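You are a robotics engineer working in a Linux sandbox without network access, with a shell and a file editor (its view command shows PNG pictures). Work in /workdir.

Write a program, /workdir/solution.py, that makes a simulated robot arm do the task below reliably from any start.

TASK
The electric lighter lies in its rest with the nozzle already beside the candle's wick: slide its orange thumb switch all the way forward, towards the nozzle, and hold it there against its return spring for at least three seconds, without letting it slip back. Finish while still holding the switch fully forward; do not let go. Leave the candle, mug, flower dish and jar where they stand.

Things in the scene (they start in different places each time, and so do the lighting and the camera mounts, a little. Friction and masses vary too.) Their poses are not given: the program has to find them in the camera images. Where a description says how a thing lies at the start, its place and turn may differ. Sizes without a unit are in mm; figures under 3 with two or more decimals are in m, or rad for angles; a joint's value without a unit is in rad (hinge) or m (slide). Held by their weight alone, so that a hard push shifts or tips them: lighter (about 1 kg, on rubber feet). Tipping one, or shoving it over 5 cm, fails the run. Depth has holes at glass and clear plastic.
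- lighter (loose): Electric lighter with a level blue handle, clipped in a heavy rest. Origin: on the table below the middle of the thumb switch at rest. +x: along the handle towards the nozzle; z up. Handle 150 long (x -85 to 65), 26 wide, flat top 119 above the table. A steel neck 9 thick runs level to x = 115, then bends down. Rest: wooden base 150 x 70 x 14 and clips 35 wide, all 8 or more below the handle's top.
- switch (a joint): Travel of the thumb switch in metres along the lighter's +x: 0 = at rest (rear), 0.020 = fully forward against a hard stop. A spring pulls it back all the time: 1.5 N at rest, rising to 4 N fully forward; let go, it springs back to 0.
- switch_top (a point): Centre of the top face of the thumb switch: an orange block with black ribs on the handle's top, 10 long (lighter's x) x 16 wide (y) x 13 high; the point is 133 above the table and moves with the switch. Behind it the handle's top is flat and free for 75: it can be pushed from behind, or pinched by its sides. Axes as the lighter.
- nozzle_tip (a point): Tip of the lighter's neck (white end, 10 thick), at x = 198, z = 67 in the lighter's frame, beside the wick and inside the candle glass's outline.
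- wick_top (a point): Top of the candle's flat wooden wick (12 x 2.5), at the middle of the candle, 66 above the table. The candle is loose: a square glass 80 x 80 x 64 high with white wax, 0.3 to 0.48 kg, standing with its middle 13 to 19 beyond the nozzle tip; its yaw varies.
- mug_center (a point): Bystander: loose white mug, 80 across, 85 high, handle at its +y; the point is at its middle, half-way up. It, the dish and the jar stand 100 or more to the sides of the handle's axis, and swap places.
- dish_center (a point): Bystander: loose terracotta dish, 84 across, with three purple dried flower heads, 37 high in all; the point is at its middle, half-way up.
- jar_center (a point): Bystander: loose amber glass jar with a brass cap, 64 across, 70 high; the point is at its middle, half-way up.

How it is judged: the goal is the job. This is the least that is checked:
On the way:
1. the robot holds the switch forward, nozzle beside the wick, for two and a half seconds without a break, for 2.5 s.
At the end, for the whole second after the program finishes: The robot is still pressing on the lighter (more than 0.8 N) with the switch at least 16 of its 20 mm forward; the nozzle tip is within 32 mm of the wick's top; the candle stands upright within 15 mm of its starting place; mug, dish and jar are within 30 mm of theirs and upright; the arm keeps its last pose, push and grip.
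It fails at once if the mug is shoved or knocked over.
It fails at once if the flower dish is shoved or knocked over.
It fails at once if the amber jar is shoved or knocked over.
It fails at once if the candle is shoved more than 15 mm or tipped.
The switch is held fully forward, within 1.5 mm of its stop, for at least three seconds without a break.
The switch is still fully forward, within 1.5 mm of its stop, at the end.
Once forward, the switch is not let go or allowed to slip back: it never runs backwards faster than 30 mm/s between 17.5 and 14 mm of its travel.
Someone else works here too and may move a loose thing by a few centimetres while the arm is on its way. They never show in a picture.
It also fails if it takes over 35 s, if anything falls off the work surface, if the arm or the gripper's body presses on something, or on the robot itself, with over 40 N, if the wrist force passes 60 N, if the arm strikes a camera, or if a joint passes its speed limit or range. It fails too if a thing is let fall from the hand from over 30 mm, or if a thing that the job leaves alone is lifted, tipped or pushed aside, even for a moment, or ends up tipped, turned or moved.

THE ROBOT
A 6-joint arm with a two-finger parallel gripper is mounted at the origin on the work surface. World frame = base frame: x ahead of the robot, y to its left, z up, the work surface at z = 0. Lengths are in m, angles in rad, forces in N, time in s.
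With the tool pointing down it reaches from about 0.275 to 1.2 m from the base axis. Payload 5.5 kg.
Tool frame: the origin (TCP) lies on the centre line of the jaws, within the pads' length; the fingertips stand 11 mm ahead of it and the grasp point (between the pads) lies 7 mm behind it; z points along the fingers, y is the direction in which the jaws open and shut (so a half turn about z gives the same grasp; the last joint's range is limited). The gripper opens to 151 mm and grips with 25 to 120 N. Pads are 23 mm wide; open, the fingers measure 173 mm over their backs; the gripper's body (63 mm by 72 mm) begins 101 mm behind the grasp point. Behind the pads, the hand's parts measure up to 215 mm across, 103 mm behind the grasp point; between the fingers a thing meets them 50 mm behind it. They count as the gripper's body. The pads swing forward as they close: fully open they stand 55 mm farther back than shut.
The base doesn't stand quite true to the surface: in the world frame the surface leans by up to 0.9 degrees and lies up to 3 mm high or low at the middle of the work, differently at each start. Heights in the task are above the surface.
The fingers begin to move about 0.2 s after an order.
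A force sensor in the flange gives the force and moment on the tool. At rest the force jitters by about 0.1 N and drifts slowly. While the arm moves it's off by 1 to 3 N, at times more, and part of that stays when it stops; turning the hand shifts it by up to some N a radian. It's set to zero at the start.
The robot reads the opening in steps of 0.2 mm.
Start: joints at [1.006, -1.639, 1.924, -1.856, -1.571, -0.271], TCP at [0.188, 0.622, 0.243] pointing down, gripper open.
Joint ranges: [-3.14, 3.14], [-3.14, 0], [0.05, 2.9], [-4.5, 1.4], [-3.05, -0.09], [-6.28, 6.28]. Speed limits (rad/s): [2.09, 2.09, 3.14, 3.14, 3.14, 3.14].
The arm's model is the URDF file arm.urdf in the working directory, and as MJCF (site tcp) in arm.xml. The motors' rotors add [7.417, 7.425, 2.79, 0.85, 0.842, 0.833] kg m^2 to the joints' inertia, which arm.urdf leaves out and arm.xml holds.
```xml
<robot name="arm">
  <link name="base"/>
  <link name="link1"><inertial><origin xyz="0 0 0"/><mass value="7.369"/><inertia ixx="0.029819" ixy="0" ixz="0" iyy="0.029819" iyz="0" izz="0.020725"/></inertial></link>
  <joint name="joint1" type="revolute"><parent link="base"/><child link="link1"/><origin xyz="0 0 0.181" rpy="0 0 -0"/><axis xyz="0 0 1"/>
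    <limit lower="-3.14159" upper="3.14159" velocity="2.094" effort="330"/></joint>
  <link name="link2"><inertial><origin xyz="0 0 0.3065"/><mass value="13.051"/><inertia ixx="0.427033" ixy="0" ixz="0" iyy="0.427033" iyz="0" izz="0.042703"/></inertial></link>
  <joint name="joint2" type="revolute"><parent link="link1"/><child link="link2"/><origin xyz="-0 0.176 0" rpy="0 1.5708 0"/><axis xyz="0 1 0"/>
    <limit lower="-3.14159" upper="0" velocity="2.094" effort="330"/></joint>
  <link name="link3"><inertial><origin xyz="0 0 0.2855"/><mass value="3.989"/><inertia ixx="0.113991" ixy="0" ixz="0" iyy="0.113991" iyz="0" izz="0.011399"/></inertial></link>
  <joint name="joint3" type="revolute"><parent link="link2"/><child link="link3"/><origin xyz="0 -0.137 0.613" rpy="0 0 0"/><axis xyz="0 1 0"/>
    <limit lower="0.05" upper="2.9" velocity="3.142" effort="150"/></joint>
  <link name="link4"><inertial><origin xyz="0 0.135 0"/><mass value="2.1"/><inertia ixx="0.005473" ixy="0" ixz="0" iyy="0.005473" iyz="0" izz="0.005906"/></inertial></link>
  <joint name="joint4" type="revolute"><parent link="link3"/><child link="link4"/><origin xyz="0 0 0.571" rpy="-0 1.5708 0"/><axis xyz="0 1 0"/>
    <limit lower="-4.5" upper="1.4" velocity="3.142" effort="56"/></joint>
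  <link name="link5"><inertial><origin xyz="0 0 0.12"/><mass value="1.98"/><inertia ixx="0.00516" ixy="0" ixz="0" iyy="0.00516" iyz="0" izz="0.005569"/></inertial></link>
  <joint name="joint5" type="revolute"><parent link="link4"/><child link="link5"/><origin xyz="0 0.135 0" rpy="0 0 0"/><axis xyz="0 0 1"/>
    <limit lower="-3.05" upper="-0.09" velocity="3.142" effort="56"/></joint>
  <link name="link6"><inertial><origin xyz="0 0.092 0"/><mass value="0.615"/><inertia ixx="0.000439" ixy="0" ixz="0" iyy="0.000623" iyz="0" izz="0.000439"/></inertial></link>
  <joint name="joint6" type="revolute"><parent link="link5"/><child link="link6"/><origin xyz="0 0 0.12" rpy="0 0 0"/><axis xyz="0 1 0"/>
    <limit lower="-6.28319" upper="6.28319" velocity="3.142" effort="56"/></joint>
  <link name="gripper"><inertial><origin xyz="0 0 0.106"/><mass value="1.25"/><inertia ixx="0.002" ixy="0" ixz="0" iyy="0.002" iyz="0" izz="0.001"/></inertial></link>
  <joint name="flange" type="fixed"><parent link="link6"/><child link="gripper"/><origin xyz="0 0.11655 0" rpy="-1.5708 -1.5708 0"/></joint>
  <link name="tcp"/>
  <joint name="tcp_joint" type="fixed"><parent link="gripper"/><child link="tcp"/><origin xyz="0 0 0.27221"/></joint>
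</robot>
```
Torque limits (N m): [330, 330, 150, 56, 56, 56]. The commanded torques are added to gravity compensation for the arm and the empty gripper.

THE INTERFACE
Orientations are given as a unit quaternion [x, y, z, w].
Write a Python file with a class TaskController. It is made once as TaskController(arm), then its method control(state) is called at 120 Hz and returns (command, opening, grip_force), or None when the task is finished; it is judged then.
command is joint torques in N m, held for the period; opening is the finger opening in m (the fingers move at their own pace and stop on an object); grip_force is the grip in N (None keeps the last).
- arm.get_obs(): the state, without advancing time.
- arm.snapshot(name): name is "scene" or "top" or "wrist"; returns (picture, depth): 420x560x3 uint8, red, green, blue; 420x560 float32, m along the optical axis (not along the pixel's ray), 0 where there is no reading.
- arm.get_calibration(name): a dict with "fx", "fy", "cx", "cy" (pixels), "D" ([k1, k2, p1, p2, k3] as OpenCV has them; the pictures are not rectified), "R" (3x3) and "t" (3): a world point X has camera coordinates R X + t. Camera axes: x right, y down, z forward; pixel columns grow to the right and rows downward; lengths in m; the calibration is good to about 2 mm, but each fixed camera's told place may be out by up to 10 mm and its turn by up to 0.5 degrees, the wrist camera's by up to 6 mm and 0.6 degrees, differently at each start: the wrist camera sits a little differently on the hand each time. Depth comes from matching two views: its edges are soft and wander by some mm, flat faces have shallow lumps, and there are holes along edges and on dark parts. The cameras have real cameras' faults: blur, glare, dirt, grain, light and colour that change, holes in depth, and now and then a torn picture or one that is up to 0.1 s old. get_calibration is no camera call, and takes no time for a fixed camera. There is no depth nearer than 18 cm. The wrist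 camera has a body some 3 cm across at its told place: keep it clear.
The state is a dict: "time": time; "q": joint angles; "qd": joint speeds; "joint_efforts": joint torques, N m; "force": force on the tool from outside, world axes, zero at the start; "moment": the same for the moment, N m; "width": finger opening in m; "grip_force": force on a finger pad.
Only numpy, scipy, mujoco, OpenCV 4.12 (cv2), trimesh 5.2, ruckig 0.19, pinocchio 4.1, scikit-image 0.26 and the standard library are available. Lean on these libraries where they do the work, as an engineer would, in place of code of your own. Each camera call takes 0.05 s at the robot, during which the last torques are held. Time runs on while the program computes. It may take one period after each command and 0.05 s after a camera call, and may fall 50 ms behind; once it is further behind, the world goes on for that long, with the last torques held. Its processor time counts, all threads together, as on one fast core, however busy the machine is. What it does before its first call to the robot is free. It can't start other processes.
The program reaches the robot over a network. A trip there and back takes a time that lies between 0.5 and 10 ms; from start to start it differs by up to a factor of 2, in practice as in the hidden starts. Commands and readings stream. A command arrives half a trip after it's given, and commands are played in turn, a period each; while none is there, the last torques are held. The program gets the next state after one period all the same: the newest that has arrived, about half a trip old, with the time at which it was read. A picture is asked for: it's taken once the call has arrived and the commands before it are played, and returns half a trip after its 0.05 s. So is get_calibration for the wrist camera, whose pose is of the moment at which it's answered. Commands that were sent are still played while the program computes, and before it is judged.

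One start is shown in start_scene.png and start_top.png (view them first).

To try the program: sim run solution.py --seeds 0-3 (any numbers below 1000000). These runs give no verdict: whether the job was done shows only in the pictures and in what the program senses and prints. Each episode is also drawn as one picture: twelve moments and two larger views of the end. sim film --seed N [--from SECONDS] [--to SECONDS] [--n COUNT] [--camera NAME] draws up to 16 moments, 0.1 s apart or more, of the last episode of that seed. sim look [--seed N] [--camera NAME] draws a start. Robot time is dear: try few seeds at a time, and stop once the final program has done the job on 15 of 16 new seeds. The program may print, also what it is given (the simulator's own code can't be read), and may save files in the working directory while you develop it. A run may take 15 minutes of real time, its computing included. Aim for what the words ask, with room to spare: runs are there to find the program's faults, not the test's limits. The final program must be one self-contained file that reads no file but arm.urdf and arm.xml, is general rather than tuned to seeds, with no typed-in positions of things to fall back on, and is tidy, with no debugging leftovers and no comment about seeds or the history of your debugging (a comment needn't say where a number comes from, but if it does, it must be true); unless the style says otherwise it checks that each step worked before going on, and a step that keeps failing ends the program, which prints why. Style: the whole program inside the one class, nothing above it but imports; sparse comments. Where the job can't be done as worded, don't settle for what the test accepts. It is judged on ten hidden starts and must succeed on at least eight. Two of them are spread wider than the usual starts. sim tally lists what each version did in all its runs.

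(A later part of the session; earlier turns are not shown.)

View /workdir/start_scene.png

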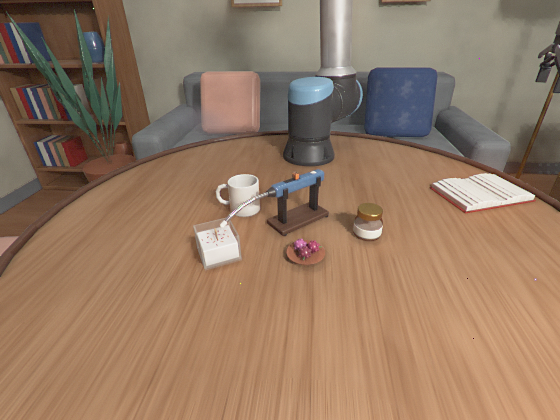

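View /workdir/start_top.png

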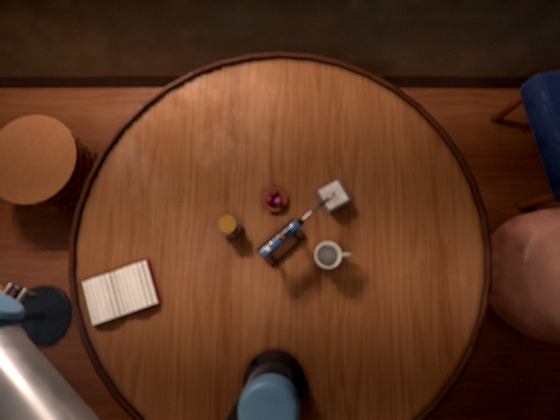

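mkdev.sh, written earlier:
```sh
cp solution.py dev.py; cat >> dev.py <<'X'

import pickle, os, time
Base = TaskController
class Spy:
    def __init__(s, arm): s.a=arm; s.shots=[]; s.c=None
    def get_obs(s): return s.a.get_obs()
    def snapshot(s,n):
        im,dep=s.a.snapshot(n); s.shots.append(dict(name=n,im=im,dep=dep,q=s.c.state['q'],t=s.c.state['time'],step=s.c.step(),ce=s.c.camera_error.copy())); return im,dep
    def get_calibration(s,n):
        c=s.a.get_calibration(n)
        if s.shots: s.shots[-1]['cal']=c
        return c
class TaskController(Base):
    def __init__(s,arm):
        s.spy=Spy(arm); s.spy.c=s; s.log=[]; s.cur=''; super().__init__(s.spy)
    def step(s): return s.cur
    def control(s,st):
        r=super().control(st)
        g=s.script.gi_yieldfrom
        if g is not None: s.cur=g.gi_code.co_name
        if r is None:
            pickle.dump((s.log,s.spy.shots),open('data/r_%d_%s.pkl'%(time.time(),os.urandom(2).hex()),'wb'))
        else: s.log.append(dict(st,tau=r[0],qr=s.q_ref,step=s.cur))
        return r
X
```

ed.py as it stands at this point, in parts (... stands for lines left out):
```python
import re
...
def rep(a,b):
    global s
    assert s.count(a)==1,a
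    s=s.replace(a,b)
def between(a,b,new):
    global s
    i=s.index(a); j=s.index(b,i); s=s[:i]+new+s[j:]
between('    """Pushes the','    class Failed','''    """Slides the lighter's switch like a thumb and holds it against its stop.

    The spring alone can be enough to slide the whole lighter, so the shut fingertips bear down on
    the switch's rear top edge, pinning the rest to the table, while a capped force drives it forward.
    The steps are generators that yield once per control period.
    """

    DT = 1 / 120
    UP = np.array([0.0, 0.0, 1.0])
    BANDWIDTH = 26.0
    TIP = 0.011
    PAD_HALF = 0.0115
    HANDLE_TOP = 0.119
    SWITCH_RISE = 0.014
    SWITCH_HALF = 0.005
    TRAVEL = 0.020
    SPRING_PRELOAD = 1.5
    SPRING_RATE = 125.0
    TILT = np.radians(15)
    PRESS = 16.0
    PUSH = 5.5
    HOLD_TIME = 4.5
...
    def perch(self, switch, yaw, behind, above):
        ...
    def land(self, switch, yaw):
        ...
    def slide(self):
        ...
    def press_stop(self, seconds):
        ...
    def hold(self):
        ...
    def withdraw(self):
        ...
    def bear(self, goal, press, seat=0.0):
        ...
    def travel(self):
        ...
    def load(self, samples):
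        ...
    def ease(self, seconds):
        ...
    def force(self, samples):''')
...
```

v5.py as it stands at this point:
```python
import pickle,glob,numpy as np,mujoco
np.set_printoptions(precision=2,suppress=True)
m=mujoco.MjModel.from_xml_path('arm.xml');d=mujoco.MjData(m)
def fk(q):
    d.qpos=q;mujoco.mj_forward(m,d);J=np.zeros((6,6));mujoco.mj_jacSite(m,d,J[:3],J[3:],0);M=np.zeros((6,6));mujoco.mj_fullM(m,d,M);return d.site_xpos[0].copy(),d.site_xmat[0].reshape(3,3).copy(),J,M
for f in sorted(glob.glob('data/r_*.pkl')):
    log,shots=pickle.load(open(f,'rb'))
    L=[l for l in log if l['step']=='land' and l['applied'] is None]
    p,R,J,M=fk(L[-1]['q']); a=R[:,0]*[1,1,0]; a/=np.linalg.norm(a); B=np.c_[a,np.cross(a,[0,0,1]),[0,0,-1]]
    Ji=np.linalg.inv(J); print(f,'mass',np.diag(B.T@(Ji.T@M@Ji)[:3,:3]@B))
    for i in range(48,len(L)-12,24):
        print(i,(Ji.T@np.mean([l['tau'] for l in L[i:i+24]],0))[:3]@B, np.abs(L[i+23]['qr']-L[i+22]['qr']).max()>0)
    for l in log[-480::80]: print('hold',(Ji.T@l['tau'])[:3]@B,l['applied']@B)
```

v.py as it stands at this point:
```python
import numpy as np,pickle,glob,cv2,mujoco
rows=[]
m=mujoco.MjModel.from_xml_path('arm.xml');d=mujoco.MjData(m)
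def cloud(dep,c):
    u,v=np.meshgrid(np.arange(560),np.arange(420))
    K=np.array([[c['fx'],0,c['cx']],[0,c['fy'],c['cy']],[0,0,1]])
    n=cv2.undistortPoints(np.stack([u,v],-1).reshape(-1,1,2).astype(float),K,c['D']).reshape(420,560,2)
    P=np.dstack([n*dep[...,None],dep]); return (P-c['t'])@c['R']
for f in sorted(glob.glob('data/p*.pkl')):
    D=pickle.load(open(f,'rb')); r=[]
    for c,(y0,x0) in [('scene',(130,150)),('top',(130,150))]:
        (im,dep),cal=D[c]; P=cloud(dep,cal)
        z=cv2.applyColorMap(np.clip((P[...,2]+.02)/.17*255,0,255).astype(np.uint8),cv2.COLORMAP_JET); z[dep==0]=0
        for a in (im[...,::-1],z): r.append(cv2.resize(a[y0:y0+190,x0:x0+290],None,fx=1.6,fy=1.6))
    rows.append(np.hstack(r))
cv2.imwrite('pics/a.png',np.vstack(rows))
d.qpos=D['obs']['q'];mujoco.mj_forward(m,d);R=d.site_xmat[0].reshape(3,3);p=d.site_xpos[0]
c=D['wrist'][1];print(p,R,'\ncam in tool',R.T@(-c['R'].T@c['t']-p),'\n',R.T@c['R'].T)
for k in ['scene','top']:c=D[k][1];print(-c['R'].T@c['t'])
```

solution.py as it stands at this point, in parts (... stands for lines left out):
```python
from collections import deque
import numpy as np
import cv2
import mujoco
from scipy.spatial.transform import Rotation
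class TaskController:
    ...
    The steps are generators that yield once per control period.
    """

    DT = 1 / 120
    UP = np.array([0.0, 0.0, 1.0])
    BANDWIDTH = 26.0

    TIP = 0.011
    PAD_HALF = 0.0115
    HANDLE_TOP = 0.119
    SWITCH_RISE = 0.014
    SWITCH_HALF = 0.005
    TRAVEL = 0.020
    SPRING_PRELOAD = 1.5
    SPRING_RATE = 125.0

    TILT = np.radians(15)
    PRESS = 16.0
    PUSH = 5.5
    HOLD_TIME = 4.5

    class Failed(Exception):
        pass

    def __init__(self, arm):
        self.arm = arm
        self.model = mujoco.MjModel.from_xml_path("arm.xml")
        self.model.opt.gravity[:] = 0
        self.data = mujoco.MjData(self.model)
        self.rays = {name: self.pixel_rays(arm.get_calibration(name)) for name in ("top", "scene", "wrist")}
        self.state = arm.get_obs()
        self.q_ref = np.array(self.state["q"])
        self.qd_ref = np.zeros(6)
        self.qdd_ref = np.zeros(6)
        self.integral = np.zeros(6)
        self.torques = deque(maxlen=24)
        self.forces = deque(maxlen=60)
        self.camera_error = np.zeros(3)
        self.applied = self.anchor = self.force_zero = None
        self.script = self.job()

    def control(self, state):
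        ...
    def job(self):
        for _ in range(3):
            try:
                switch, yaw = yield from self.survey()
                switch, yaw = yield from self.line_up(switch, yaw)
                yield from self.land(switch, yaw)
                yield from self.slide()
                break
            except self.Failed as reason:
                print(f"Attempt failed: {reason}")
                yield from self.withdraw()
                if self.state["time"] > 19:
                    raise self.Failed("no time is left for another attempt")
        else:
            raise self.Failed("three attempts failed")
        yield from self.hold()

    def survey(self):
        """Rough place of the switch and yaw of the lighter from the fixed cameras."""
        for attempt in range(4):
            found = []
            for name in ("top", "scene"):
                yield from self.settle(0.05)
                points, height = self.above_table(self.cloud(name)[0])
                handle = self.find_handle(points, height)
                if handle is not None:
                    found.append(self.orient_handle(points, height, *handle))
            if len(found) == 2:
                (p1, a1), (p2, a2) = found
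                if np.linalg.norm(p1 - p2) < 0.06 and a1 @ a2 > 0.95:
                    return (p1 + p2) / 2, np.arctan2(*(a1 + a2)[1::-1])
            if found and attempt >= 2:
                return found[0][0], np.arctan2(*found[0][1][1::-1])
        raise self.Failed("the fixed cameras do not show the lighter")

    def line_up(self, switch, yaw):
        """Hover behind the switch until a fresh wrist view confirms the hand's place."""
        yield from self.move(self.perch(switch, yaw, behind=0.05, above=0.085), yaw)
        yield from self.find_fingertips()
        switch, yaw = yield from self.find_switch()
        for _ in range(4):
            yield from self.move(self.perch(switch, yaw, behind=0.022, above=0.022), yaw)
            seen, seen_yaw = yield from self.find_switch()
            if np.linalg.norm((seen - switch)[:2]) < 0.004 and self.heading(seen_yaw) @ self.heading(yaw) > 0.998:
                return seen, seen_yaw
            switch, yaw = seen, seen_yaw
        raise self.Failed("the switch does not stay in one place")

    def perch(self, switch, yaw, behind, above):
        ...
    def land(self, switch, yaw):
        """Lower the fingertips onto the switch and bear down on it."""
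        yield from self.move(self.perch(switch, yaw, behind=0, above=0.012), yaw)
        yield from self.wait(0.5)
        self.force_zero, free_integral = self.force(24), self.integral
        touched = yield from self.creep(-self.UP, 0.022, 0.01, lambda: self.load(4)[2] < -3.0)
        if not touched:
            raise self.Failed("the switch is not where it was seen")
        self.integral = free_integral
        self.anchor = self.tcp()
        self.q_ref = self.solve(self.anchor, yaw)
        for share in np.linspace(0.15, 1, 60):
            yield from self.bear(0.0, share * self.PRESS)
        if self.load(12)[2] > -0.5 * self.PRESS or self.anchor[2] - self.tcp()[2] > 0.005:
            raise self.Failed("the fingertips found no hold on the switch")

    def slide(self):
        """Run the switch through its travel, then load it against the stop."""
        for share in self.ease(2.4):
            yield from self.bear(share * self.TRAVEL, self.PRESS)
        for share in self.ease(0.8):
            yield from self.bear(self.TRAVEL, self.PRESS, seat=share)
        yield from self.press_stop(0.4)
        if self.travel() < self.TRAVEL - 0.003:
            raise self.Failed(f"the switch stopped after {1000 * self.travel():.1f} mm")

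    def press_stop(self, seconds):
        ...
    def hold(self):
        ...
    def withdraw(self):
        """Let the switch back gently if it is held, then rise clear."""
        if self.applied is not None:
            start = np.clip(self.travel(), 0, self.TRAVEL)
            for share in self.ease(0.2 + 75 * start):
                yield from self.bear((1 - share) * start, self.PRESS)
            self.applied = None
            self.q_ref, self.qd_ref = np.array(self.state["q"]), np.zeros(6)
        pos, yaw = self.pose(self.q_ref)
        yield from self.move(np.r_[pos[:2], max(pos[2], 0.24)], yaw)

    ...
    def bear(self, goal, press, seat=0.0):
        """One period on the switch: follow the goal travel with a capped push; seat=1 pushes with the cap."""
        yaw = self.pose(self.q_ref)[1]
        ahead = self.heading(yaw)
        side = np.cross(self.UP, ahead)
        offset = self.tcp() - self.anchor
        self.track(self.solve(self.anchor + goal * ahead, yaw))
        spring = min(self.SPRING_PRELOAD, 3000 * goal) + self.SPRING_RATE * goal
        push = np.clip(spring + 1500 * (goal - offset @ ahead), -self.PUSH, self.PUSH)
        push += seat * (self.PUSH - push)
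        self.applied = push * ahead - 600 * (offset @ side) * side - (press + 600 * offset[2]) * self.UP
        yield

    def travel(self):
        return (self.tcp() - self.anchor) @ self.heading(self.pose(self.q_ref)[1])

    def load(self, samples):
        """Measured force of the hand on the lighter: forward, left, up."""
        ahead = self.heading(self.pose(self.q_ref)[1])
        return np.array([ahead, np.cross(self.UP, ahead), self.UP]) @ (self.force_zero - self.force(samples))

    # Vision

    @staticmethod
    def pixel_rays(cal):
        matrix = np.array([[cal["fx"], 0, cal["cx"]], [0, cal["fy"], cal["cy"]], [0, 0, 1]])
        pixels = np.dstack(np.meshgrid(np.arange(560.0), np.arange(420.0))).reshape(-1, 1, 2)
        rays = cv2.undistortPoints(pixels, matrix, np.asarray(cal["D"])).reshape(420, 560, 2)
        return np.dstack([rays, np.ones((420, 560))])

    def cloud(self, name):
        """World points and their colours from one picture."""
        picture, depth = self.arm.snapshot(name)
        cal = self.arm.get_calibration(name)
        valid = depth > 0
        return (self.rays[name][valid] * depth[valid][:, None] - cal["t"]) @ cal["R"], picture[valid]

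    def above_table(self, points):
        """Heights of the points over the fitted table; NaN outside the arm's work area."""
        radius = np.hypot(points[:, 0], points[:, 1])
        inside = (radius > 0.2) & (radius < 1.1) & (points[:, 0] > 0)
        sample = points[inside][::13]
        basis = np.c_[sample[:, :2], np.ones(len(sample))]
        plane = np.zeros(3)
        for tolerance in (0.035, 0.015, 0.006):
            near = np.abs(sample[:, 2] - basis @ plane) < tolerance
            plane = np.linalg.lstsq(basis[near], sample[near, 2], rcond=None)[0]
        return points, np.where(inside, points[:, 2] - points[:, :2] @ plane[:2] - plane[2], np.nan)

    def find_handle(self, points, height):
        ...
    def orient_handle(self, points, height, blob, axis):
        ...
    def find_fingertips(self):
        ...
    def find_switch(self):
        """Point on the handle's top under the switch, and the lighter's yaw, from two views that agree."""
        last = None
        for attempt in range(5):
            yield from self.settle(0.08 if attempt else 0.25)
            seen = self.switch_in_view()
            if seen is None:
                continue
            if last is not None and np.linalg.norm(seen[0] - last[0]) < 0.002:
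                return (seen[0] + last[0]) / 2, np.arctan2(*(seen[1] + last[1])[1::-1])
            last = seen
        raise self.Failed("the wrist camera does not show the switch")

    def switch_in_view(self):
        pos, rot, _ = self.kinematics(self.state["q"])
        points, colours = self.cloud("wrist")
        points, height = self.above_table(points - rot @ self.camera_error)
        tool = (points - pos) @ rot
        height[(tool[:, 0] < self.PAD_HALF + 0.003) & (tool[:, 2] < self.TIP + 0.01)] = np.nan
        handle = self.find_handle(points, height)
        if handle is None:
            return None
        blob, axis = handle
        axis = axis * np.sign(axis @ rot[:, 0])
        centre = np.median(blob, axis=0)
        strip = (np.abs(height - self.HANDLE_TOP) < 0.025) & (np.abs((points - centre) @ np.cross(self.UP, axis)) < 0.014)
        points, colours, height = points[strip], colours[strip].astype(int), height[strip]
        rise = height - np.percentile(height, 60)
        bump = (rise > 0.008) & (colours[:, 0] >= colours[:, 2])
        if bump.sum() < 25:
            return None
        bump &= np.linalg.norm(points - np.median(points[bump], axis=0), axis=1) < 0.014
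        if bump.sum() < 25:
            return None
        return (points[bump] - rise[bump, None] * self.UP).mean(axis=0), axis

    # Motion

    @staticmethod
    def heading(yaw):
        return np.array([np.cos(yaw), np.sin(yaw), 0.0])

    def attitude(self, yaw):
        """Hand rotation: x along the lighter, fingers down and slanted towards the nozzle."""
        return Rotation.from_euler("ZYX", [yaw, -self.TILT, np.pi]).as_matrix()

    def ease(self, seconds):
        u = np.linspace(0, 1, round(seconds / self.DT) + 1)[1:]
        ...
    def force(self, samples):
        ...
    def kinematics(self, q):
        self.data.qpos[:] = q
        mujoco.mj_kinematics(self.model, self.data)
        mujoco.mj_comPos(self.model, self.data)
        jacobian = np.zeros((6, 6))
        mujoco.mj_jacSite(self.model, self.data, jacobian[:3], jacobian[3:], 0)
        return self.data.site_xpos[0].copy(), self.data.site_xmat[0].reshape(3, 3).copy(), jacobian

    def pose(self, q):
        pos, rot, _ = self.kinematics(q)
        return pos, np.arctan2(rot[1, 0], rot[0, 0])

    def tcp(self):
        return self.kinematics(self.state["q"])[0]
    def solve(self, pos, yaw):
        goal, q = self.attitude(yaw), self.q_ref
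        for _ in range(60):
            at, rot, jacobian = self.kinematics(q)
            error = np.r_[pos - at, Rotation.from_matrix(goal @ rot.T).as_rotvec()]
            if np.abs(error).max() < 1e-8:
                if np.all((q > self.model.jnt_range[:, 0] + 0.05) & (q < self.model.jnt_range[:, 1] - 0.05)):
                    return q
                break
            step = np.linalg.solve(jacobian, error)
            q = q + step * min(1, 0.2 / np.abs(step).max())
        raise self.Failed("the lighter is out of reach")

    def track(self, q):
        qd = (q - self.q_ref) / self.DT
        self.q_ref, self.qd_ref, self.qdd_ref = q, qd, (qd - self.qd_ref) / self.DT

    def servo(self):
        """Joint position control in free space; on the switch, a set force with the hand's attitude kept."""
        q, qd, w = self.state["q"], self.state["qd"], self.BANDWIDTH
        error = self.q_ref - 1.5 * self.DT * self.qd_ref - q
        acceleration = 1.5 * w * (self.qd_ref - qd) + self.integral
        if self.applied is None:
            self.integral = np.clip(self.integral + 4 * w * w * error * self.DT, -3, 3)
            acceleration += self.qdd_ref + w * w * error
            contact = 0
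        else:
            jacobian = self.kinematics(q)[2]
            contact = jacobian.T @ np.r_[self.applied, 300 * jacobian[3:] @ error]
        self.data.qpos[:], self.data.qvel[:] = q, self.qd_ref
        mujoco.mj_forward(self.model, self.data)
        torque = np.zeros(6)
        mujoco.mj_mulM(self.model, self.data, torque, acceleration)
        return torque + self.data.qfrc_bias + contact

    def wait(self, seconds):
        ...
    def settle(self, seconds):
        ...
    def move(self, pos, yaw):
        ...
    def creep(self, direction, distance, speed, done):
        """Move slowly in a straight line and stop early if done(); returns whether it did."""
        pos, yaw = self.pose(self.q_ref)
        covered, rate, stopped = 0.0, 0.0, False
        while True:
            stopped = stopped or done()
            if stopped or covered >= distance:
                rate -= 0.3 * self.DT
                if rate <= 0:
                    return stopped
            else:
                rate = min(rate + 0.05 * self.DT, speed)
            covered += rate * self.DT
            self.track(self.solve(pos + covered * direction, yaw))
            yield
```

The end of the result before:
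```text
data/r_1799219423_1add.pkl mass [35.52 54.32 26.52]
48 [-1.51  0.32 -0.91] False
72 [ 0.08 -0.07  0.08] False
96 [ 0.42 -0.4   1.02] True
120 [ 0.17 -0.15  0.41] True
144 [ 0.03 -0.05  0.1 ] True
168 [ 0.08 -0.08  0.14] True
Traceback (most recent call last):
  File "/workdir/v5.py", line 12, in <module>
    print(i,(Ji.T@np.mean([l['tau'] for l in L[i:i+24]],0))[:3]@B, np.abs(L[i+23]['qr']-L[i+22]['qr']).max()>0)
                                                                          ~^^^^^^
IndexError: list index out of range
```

```bash
cd /workdir; mv data/r_* old/; cat > ed2.py <<'E'
exec(open('ed.py').read().split("between('    \"\"\"Pushes")[0])
rep('''        yield from self.wait(0.5)
        self.force_zero, free_integral = self.force(24), self.integral
''','''        yield from self.wait(0.7)
        self.force_zero, self.rest_torque = self.force(30), np.mean(self.torques, axis=0)
''')
rep('''        self.integral = free_integral
        self.anchor = self.tcp()
        self.q_ref = self.solve(self.anchor, yaw)
''','''        self.anchor = self.tcp()
        self.restart(self.solve(self.anchor, yaw))
''')
rep("self.applied = self.anchor = self.force_zero = None","self.applied = self.anchor = self.force_zero = self.rest_torque = None")
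rep("deque(maxlen=24)","deque(maxlen=30)")
rep('''            yield from self.bear(share * self.TRAVEL, self.PRESS)
''','''            yield from self.bear(share * self.TRAVEL, self.PRESS)
            if self.load(4)[0] > self.OVERLOAD:
                break
        if self.travel() < self.TRAVEL - 0.004:
            raise self.Failed(f"the switch stopped after {1000 * self.travel():.1f} mm")
        self.restart(self.solve(self.anchor + self.TRAVEL * self.heading(self.yaw()), self.yaw()))
''')
rep('''        if self.travel() < self.TRAVEL - 0.003:
            raise self.Failed(f"the switch stopped after {1000 * self.travel():.1f} mm")
''','')
rep('''    PUSH = 5.5
''','''    PUSH = 5.5
    OVERLOAD = 8.5
''')
rep('''            start = np.clip(self.travel(), 0, self.TRAVEL)
            for share in self.ease(0.2 + 75 * start):
''','''            start = np.clip(self.travel(), 0, self.TRAVEL)
            self.restart(self.solve(self.anchor + start * self.heading(self.yaw()), self.yaw()))
            for share in self.ease(0.3 + 75 * start):
''')
rep('''            self.q_ref, self.qd_ref = np.array(self.state["q"]), np.zeros(6)
        pos, yaw = self.pose(self.q_ref)
        yield from self.move(np.r_[pos[:2], max(pos[2], 0.24)], yaw)
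''','''            self.restart(self.state["q"])
            self.integral = np.zeros(6)
        pos = self.tcp()
        yield from self.move(np.r_[pos[:2], max(pos[2], 0.24)], self.yaw())
''')
rep('''        self.q_ref = np.array(self.state["q"])
        self.qd_ref = np.zeros(6)
        self.qdd_ref = np.zeros(6)
''','''        self.restart(self.state["q"])
''')
rep('''    def track(self, q):''','''    def restart(self, q):
        self.q_ref, self.qd_ref, self.qdd_ref = np.array(q), np.zeros(6), np.zeros(6)

    def track(self, q):''')
between('    def pose(self','    def tcp','''    def yaw(self):
        rot = self.kinematics(self.q_ref)[1]
        return np.arctan2(rot[1, 0], rot[0, 0])

''')
s=s.replace("self.pose(self.q_ref)[1]","self.yaw()")
rep("pos, yaw = self.pose(self.q_ref)","pos, yaw = self.kinematics(self.q_ref)[0], self.yaw()")
between("        acceleration = 1.5 * w","        self.data.qpos[:], self.data.qvel",'''        if self.applied is None:
            self.integral = np.clip(self.integral + 4 * w * w * error * self.DT, -3, 3)
            acceleration = self.qdd_ref + 1.5 * w * (self.qd_ref - qd) + w * w * error + self.integral
            contact = 0
        else:
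            jacobian = self.kinematics(q)[2]
            acceleration = self.qdd_ref + 0.75 * w * (self.qd_ref - qd)
            contact = self.rest_torque + jacobian.T @ np.r_[self.applied, 300 * jacobian[3:] @ error]
''')
rep("    def above_table","    @staticmethod\n    def above_table"); rep("above_table(self, points)","above_table(points)")
rep("        return points, np.where(inside","        return np.where(inside")
rep('''                points, height = self.above_table(self.cloud(name)[0])
''','''                points = self.cloud(name)[0]
                height = self.above_table(points)
''')
rep('''        points, height = self.above_table(points - rot @ self.camera_error)
''','''        points -= rot @ self.camera_error
        height = self.above_table(points)
''')
open('solution.py','w').write(s)
E
python ed2.py; sh mkdev.sh; sim run dev.py --seeds 5-10; python v4.py 6; python - <<'E'
import cv2
b=cv2.imread('/workdir/pics/b.png'); import numpy as np
r=[b[i*630:i*630+410] for i in range(6)]
cv2.imwrite('/workdir/pics/b.png',cv2.resize(np.hstack([np.vstack(r[:3]),np.vstack(r[3:])]),None,fx=.7,fy=.9,interpolation=cv2.INTER_AREA))
a=cv2.imread('/workdir/pics/a.png'); cv2.imwrite('/workdir/pics/a.png',cv2.resize(np.vstack([a[300:,:2400],a[300:,2400:]]),None,fx=.75,fy=.75))
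E
```

View /workdir/pics/b.png

View /workdir/pics/a.png

```text
seed 5: ran (16.93 s, 0.11 s of it while the program computed)
  peaks (forces smoothed over 0.04 s; joint_speed as a share of its limit): {'wrist_N': 18.95, 'joint_speed': 0.53}
  printed:
    seen 3.4 (array([483.8,  85.8, 116.8]), np.float64(-2.0)) [4.4 2.2 0. ]
    seen 3.5 (array([483.9,  85.6, 116.8]), np.float64(-2.1)) [4.4 2.2 0. ]
    seen 4.5 (array([483.8,  86.9, 116.7]), np.float64(-1.7)) [4.4 2.2 0. ]
    seen 4.6 (array([483.7,  86.6, 116.6]), np.float64(-2.1)) [4.4 2.2 0. ]
    Holding the switch forward: travel 20.1 mm, drift 0.02 mm, push 5.7 N, press 15.6 N
seed 6: ran (17.97 s, 0.12 s of it while the program computed)
  peaks (forces smoothed over 0.04 s; joint_speed as a share of its limit): {'wrist_N': 18.94, 'joint_speed': 0.55}
  printed:
    seen 3.5 (array([537.9,  16.4, 128. ]), np.float64(-6.4)) [0.6 2.4 0. ]
    seen 3.6 (array([538.1,  15.4, 128.1]), np.float64(-6.4)) [0.6 2.4 0. ]
    seen 4.5 (array([538.4,  15.5, 127.6]), np.float64(-6.1)) [0.6 2.4 0. ]
    seen 4.7 (array([538.4,  15.4, 127.4]), np.float64(-6.1)) [0.6 2.4 0. ]
    Holding the switch forward: travel 20.1 mm, drift 0.01 mm, push 5.3 N, press 15.6 N
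seed 7: ran (17.13 s, 0.12 s of it while the program computed)
  peaks (forces smoothed over 0.04 s; joint_speed as a share of its limit): {'wrist_N': 19.0, 'joint_speed': 0.53}
  printed:
    seen 3.4 (array([444.4,  -4.9, 120. ]), np.float64(-40.5)) [-1.3 -0.8  0. ]
    seen 3.5 (array([444.3,  -4.3, 120.1]), np.float64(-40.5)) [-1.3 -0.8  0. ]
    seen 4.5 (array([443.5,  -4.9, 120.5]), np.float64(-40.8)) [-1.3 -0.8  0. ]
    seen 4.6 (array([444. ,  -4.6, 120.3]), np.float64(-40.6)) [-1.3 -0.8  0. ]
    Holding the switch forward: travel 20.1 mm, drift 0.00 mm, push 5.2 N, press 15.3 N
seed 8: ran (17.97 s, 0.11 s of it while the program computed)
  peaks (forces smoothed over 0.04 s; joint_speed as a share of its limit): {'wrist_N': 19.12, 'joint_speed': 0.56}
  printed:
    seen 3.9 (array([448.3,   7.8, 120.7]), np.float64(6.3)) [-1.5 -1.3  0. ]
    seen 4.0 (array([447.8,   6.9, 120.8]), np.float64(6.4)) [-1.5 -1.3  0. ]
    seen 5.0 (array([448.9,   7.5, 120.6]), np.float64(6.2)) [-1.5 -1.3  0. ]
    seen 5.2 (array([448.6,   7.3, 120.6]), np.float64(6.2)) [-1.5 -1.3  0. ]
    Holding the switch forward: travel 20.1 mm, drift 0.04 mm, push 5.5 N, press 15.4 N
seed 9: ran (18.01 s, 0.12 s of it while the program computed)
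  peaks (forces smoothed over 0.04 s; joint_speed as a share of its limit): {'wrist_N': 19.58, 'joint_speed': 0.56}
  printed:
    seen 4.2 (array([494.2, -82.2, 119.3]), np.float64(33.1)) [0.1 2.9 0. ]
    seen 4.3 (array([494.6, -81.7, 119.4]), np.float64(33.1)) [0.1 2.9 0. ]
    seen 5.2 (array([494.7, -81.8, 119.4]), np.float64(33.2)) [0.1 2.9 0. ]
    seen 5.4 (array([494.6, -81.7, 119.3]), np.float64(33.4)) [0.1 2.9 0. ]
    Holding the switch forward: travel 20.2 mm, drift 0.04 mm, push 5.6 N, press 15.7 N
seed 10: ran (16.57 s)
  peaks (forces smoothed over 0.04 s; joint_speed as a share of its limit): {'wrist_N': 19.27, 'joint_speed': 0.52}
  printed:
    seen 3.3 (array([551.7, -38.8, 116.9]), np.float64(-44.9)) [-3.8 -3.8  0. ]
    seen 3.4 (array([551.5, -38.6, 116.8]), np.float64(-44.9)) [-3.8 -3.8  0. ]
    seen 4.3 (array([551.7, -39.3, 116.9]), np.float64(-45.3)) [-3.8 -3.8  0. ]
    seen 4.5 (array([551.7, -39.5, 116.9]), np.float64(-45.4)) [-3.8 -3.8  0. ]
    Holding the switch forward: travel 20.1 mm, drift 0.02 mm, push 5.4 N, press 15.5 N
seed 5 drawn, picture: /workdir/pics/film_19_5.png
seed 6 drawn, picture: /workdir/pics/film_19_6.png
seed 7 drawn, picture: /workdir/pics/film_19_7.png
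seed 8 drawn, picture: /workdir/pics/film_19_8.png
seed 9 drawn, picture: /workdir/pics/film_19_9.png
seed 10 drawn, picture: /workdir/pics/film_19_10.png
6 run
```

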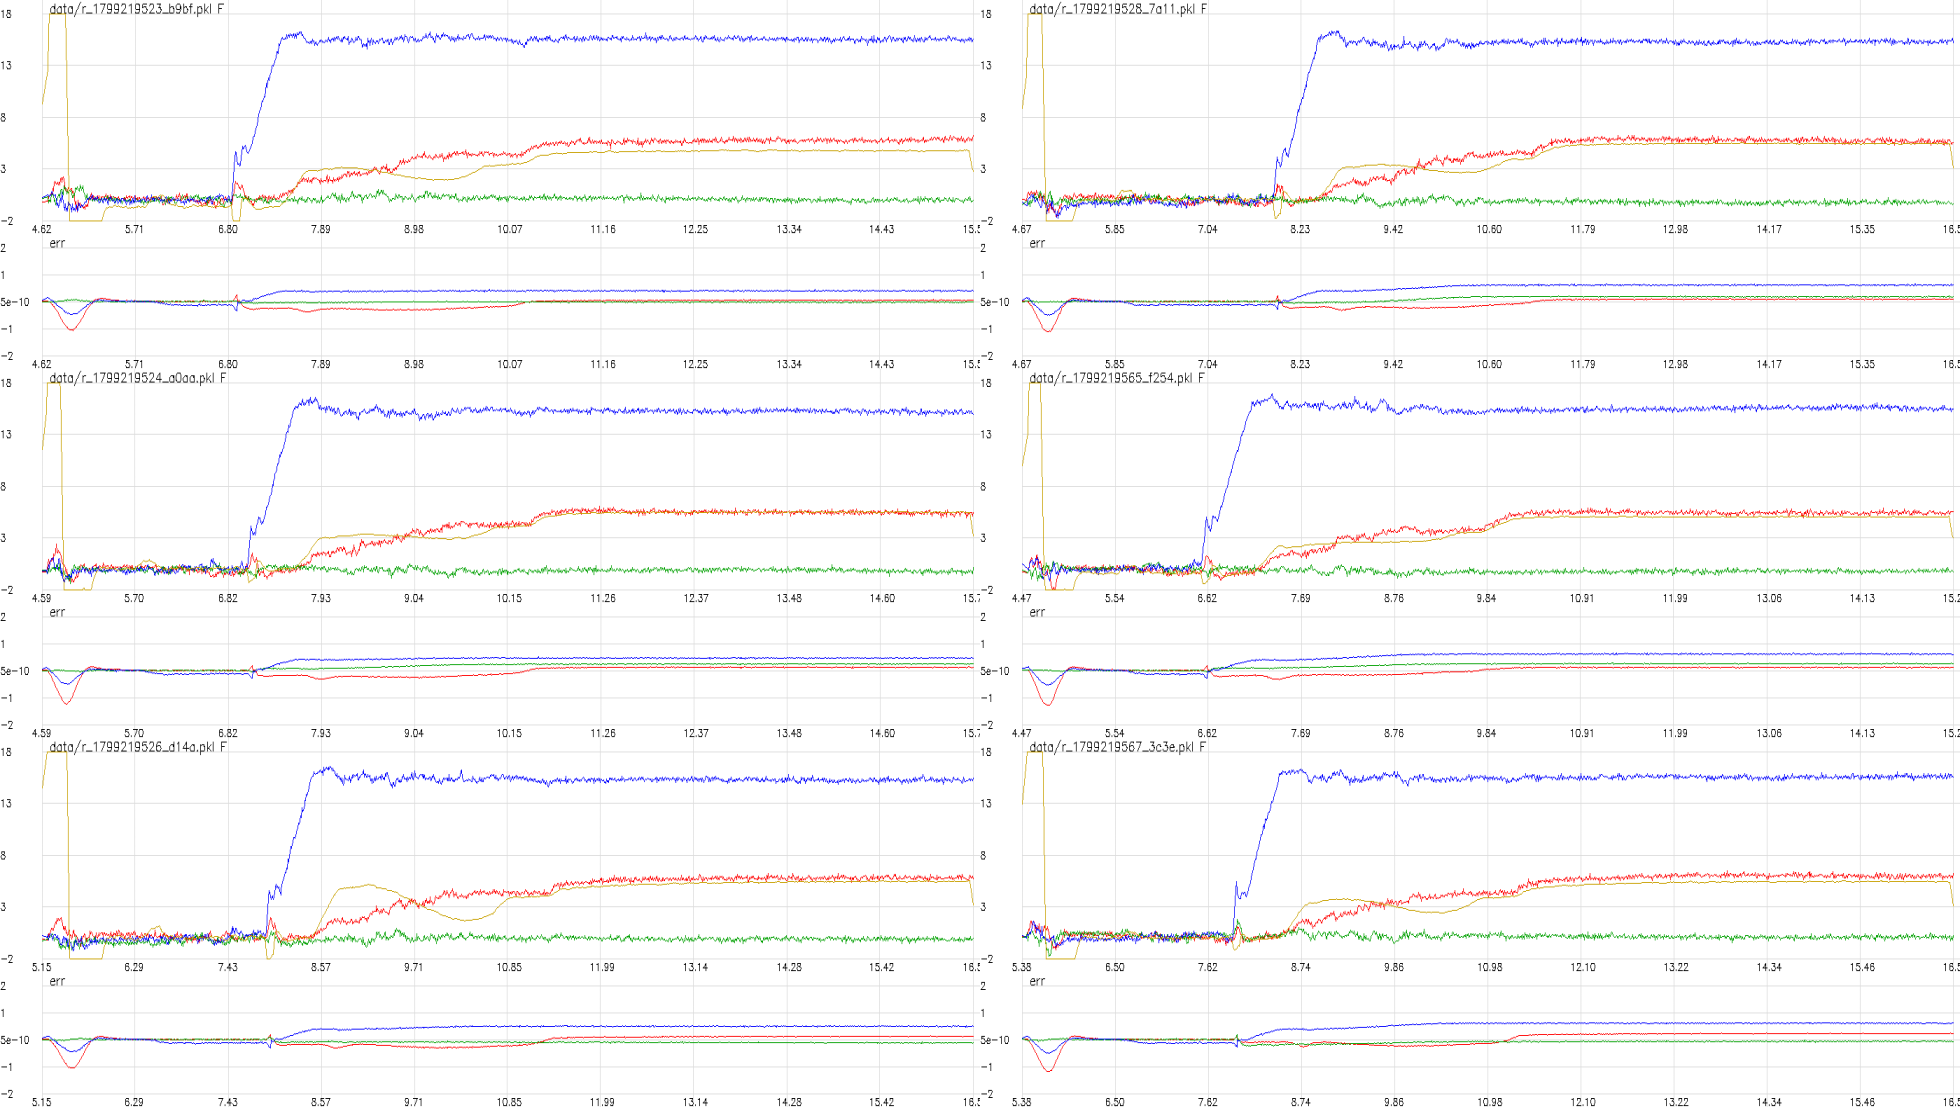

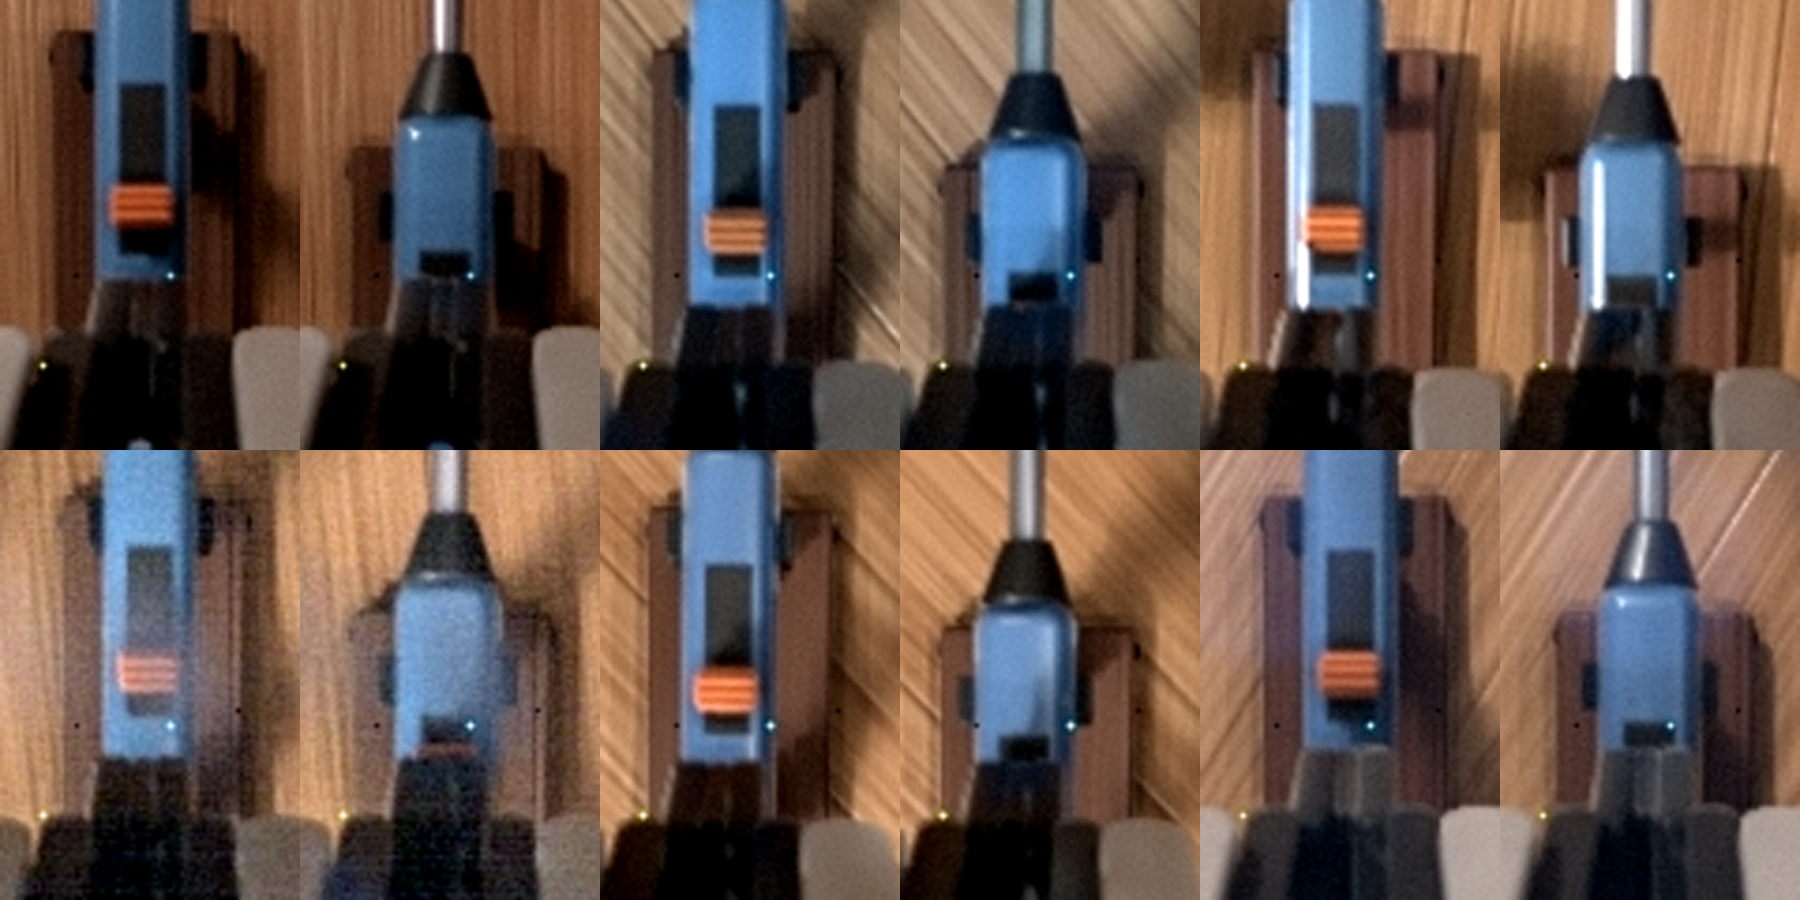

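```bash
cd /workdir; cat > v6.py <<'E'
exec(open('v5.py').read().split('for f in')[0])
import solution
def run(g):
    try:
        while True: next(g)
    except StopIteration as e: return e.value
for f in sorted(glob.glob('data/r_*.pkl')):
    log,shots=pickle.load(open(f,'rb'))
    L=[l for l in log if l['step']=='land' and l['applied'] is None]
    rest=[l for a,l in zip(L,L[1:]) if np.all(a['qr']==l['qr'])][5]
    S={n:[s for s in shots if s['name']==n] for n in('top','scene','wrist')}
    class A:
        def get_obs(s):return log[0]
        def snapshot(s,n):return S[n][0]['im'],S[n][0]['dep']
        def get_calibration(s,n):return S[n][0]['cal']
    c=solution.TaskController(A()); p,y=run(c.survey())
    S['wrist']=S['wrist'][-2:]; c.state=dict(q=S['wrist'][0]['q']); c.camera_error=S['wrist'][0]['ce']; w=c.switch_in_view()
    print(f,'descent mm',round(1e3*(fk(rest['q'])[0][2]-fk(L[-1]['q'])[0][2]),1),'survey-wrist',(p-w[0])*1e3, 'nshots',len(shots))
E
python v6.py
```

View /workdir/pics/film_19_9.png

```text
data/r_1799219523_b9bf.pkl descent mm 8.9 survey-wrist [ 3.45 -3.93 -0.3 ] nshots 10
data/r_1799219524_a0aa.pkl descent mm 12.3 survey-wrist [ 2.44 -1.45 -1.85] nshots 10
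data/r_1799219526_d14a.pkl descent mm 13.8 survey-wrist [ 6.99 -3.88 -7.79] nshots 10
data/r_1799219528_7a11.pkl descent mm 19.0 survey-wrist [ 7.04 -0.5  -9.04] nshots 10
data/r_1799219565_f254.pkl descent mm 8.6 survey-wrist [ 6.67  2.82 -3.49] nshots 10
data/r_1799219567_3c3e.pkl descent mm 12.6 survey-wrist [11.85  5.23 -3.67] nshots 10
```

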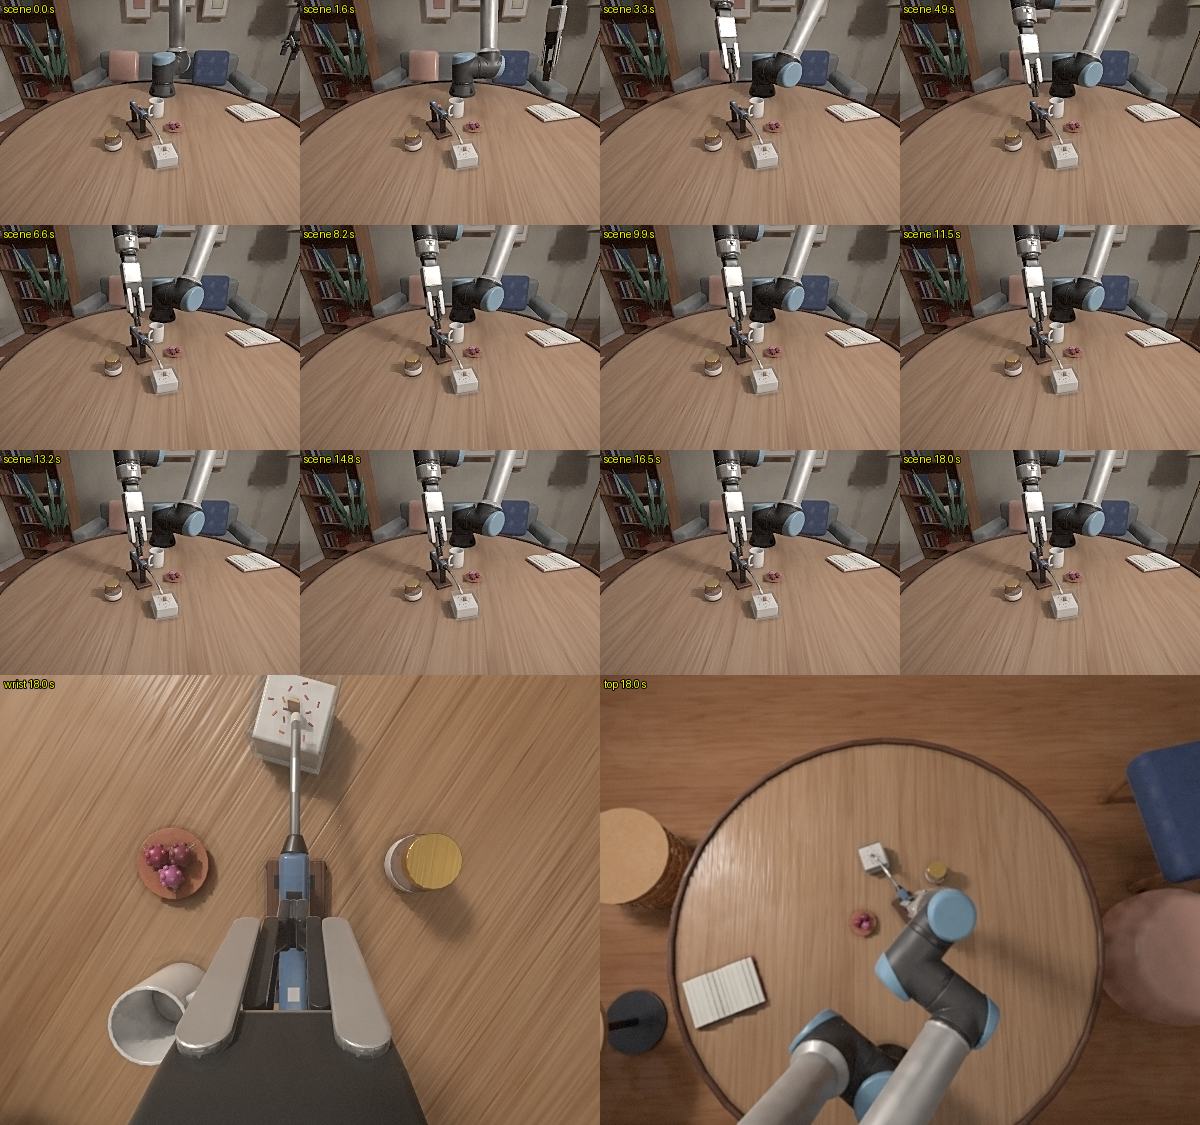

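```bash
cd /workdir; mv data/r_* old/; cat > ed3.py <<'E'
exec(open('ed.py').read().split("between('    \"\"\"Pushes")[0])
rep("behind=0, above=0.012","behind=0, above=0.015"); rep("-self.UP, 0.022, 0.01","-self.UP, 0.031, 0.01")
rep('["time"] > 19','["time"] > 18')
rep("return found[0][0], np.arctan2(*found[0][1][1::-1])","return found[-1][0], self.bearing(found[-1][1])")
rep("np.arctan2(*(a1 + a2)[1::-1])","self.bearing(a1 + a2)")
rep("np.arctan2(*(seen[1] + last[1])[1::-1])","self.bearing(seen[1] + last[1])")
rep('''        rot = self.kinematics(self.q_ref)[1]
        return np.arctan2(rot[1, 0], rot[0, 0])
''','''        return self.bearing(self.kinematics(self.q_ref)[1][:, 0])
''')
rep('''    def attitude(self''','''    @staticmethod
    def bearing(vector):
        return np.arctan2(vector[1], vector[0])

    def attitude(self''')
rep("    TILT = np.radians(15)\n","    TILTS = np.radians([15, 12, 9, 6, 3])\n")
rep("    TIP = 0.011\n","    WRIST_TO_TCP = 0.389\n    WRIST_MIN_RADIUS = 0.28\n    TIP = 0.011\n")
rep("-self.TILT,","-self.tilt,")
rep('''        self.camera_error = np.zeros(3)
''','''        self.camera_error = np.zeros(3)
        self.tilt = 0.0
''')
rep('''        yield from self.move(self.perch(switch, yaw, behind=0.05, above=0.085), yaw)
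''','''        for self.tilt in self.TILTS:
            lookout = self.perch(switch, yaw, behind=0.05, above=0.085)
            wrist = lookout - self.WRIST_TO_TCP * self.attitude(yaw)[:, 2]
            if np.hypot(*wrist[:2]) > self.WRIST_MIN_RADIUS:
                break
        yield from self.move(lookout, yaw)
''')
rep("        for self.tilt in self.TILTS:\n","        for tilt in self.TILTS:\n            self.tilt = tilt\n")
rep('''        goal, q = self.attitude(yaw), self.q_ref
''','''        goal, q = self.attitude(yaw), self.q_ref.copy()
        q[0] += self.bearing(pos) - self.bearing(self.kinematics(q)[0])
''')
open('solution.py','w').write(s)
E
python ed3.py; sh mkdev.sh; cat > t2.py <<'E'
import pickle,glob,solution,numpy as np
D=pickle.load(open(sorted(glob.glob('data/p*.pkl'))[0],'rb'))
class A:
    def get_obs(s):return D['obs']
    def get_calibration(s,n):return D[n][1]
c=solution.TaskController(A()); out=[]
for x in (.35,.4,.5,.62,.75):
  for y in (-.25,0,.25):
    for yaw in np.radians([-170,-120,-80,-40,0,40,80,120]):
        c.restart(D['obs']['q']); c.find_fingertips=lambda:1/0
        z=[];v=[];t=0
        try:
            for _ in c.line_up(np.array([x,y,.119]),yaw): z.append(c.kinematics(c.q_ref)[0][2]); v.append((abs(c.qd_ref)/[2.09,2.09,3.14,3.14,3.14,3.14]).max())
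        except ZeroDivisionError: out.append([min(z),max(v),len(z)/120,np.degrees(c.tilt),*c.q_ref])
        except Exception as e: print(x,y,yaw,repr(e))
print(np.round(np.min(out,0),2),np.round(np.max(out,0),2),sep='\n')
E
python t2.py
cp dev.py fa.py; cat >> fa.py <<'E'
B2=TaskController
class TaskController(B2):
    n=0
    def land(s,switch,yaw):
        s.n+=1
        if s.n==1: switch=switch-0.03*s.heading(yaw); s.restart(s.q_ref)
        yield from super().land(switch,yaw)
E
cp dev.py fb.py; cat >> fb.py <<'E'
B2=TaskController
class TaskController(B2):
    n=0
    TILTS=np.radians([3])
    def survey(s):
        s.n+=1
        p,y=yield from super().survey()
        print('survey',p,np.degrees(y))
        return (p+0.075*s.heading(y) if s.n==1 else p),y
E
sim run fa.py --seeds 11; sim run fb.py --seeds 4
```

```text
[ 0.23  0.39  1.58  3.   -1.5  -2.46  1.33 -2.23 -1.83 -3.2 ]
[ 0.23  0.64  4.02 15.    0.57 -1.14  2.43 -1.45 -1.31  2.81]
seed 11: ran (25.54 s, 0.16 s of it while the program computed)
  peaks (forces smoothed over 0.04 s; joint_speed as a share of its limit): {'wrist_N': 19.65, 'joint_speed': 0.48}
  printed:
    seen 3.1 (array([445.4,  31.9, 113.1]), np.float64(-63.5)) [-5.1  2.9  0. ]
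    seen 3.3 (array([445.1,  31.5, 113. ]), np.float64(-63.6)) [-5.1  2.9  0. ]
    seen 4.2 (array([445.2,  32.4, 113.2]), np.float64(-63.5)) [-5.1  2.9  0. ]
    seen 4.4 (array([445.4,  32.2, 113.1]), np.float64(-63.5)) [-5.1  2.9  0. ]
    Attempt failed: the switch stopped after 0.2 mm
    seen 11.7 (array([445. ,  32.3, 113.2]), np.float64(-63.6)) [-5.1  2.6  0. ]
    seen 11.8 (array([445. ,  32. , 113.1]), np.float64(-63.9)) [-5.1  2.6  0. ]
    seen 12.8 (array([444.9,  32.4, 113.2]), np.float64(-63.6)) [-5.1  2.6  0. ]
    seen 12.9 (array([445.4,  32.6, 113.1]), np.float64(-63.6)) [-5.1  2.6  0. ]
    Holding the switch forward: travel 20.2 mm, drift 0.02 mm, push 5.5 N, press 15.7 N
seed 11 drawn, picture: /workdir/pics/film_20_11.png
1 run
seed 4: ran (19.92 s, 0.13 s of it while the program computed)
  peaks (forces smoothed over 0.04 s; joint_speed as a share of its limit): {'wrist_N': 20.85, 'joint_speed': 0.54}
  printed:
    survey [ 0.60152986 -0.00189764  0.11432117] -50.317662547423154
    seen 3.4 None [0.8 0.2 0. ]
    seen 3.5 None [0.8 0.2 0. ]
    seen 3.7 None [0.8 0.2 0. ]
    seen 3.8 None [0.8 0.2 0. ]
    seen 4.0 None [0.8 0.2 0. ]
    Attempt failed: the wrist camera does not show the switch
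    survey [ 0.60556343 -0.00288642  0.12181894] -49.428452515929514
    seen 6.4 (array([601.8,   2.6, 116.4]), np.float64(-48.0)) [0.6 0.5 0. ]
    seen 6.6 (array([601.9,   3.1, 116.5]), np.float64(-47.8)) [0.6 0.5 0. ]
    seen 7.5 (array([602.4,   1.2, 116.4]), np.float64(-47.8)) [0.6 0.5 0. ]
    seen 7.6 (array([602.3,   1.4, 116.3]), np.float64(-47.6)) [0.6 0.5 0. ]
    Holding the switch forward: travel 20.1 mm, drift 0.02 mm, push 5.5 N, press 16.1 N
seed 4 drawn, picture: /workdir/pics/film_21_4.png
1 run
```

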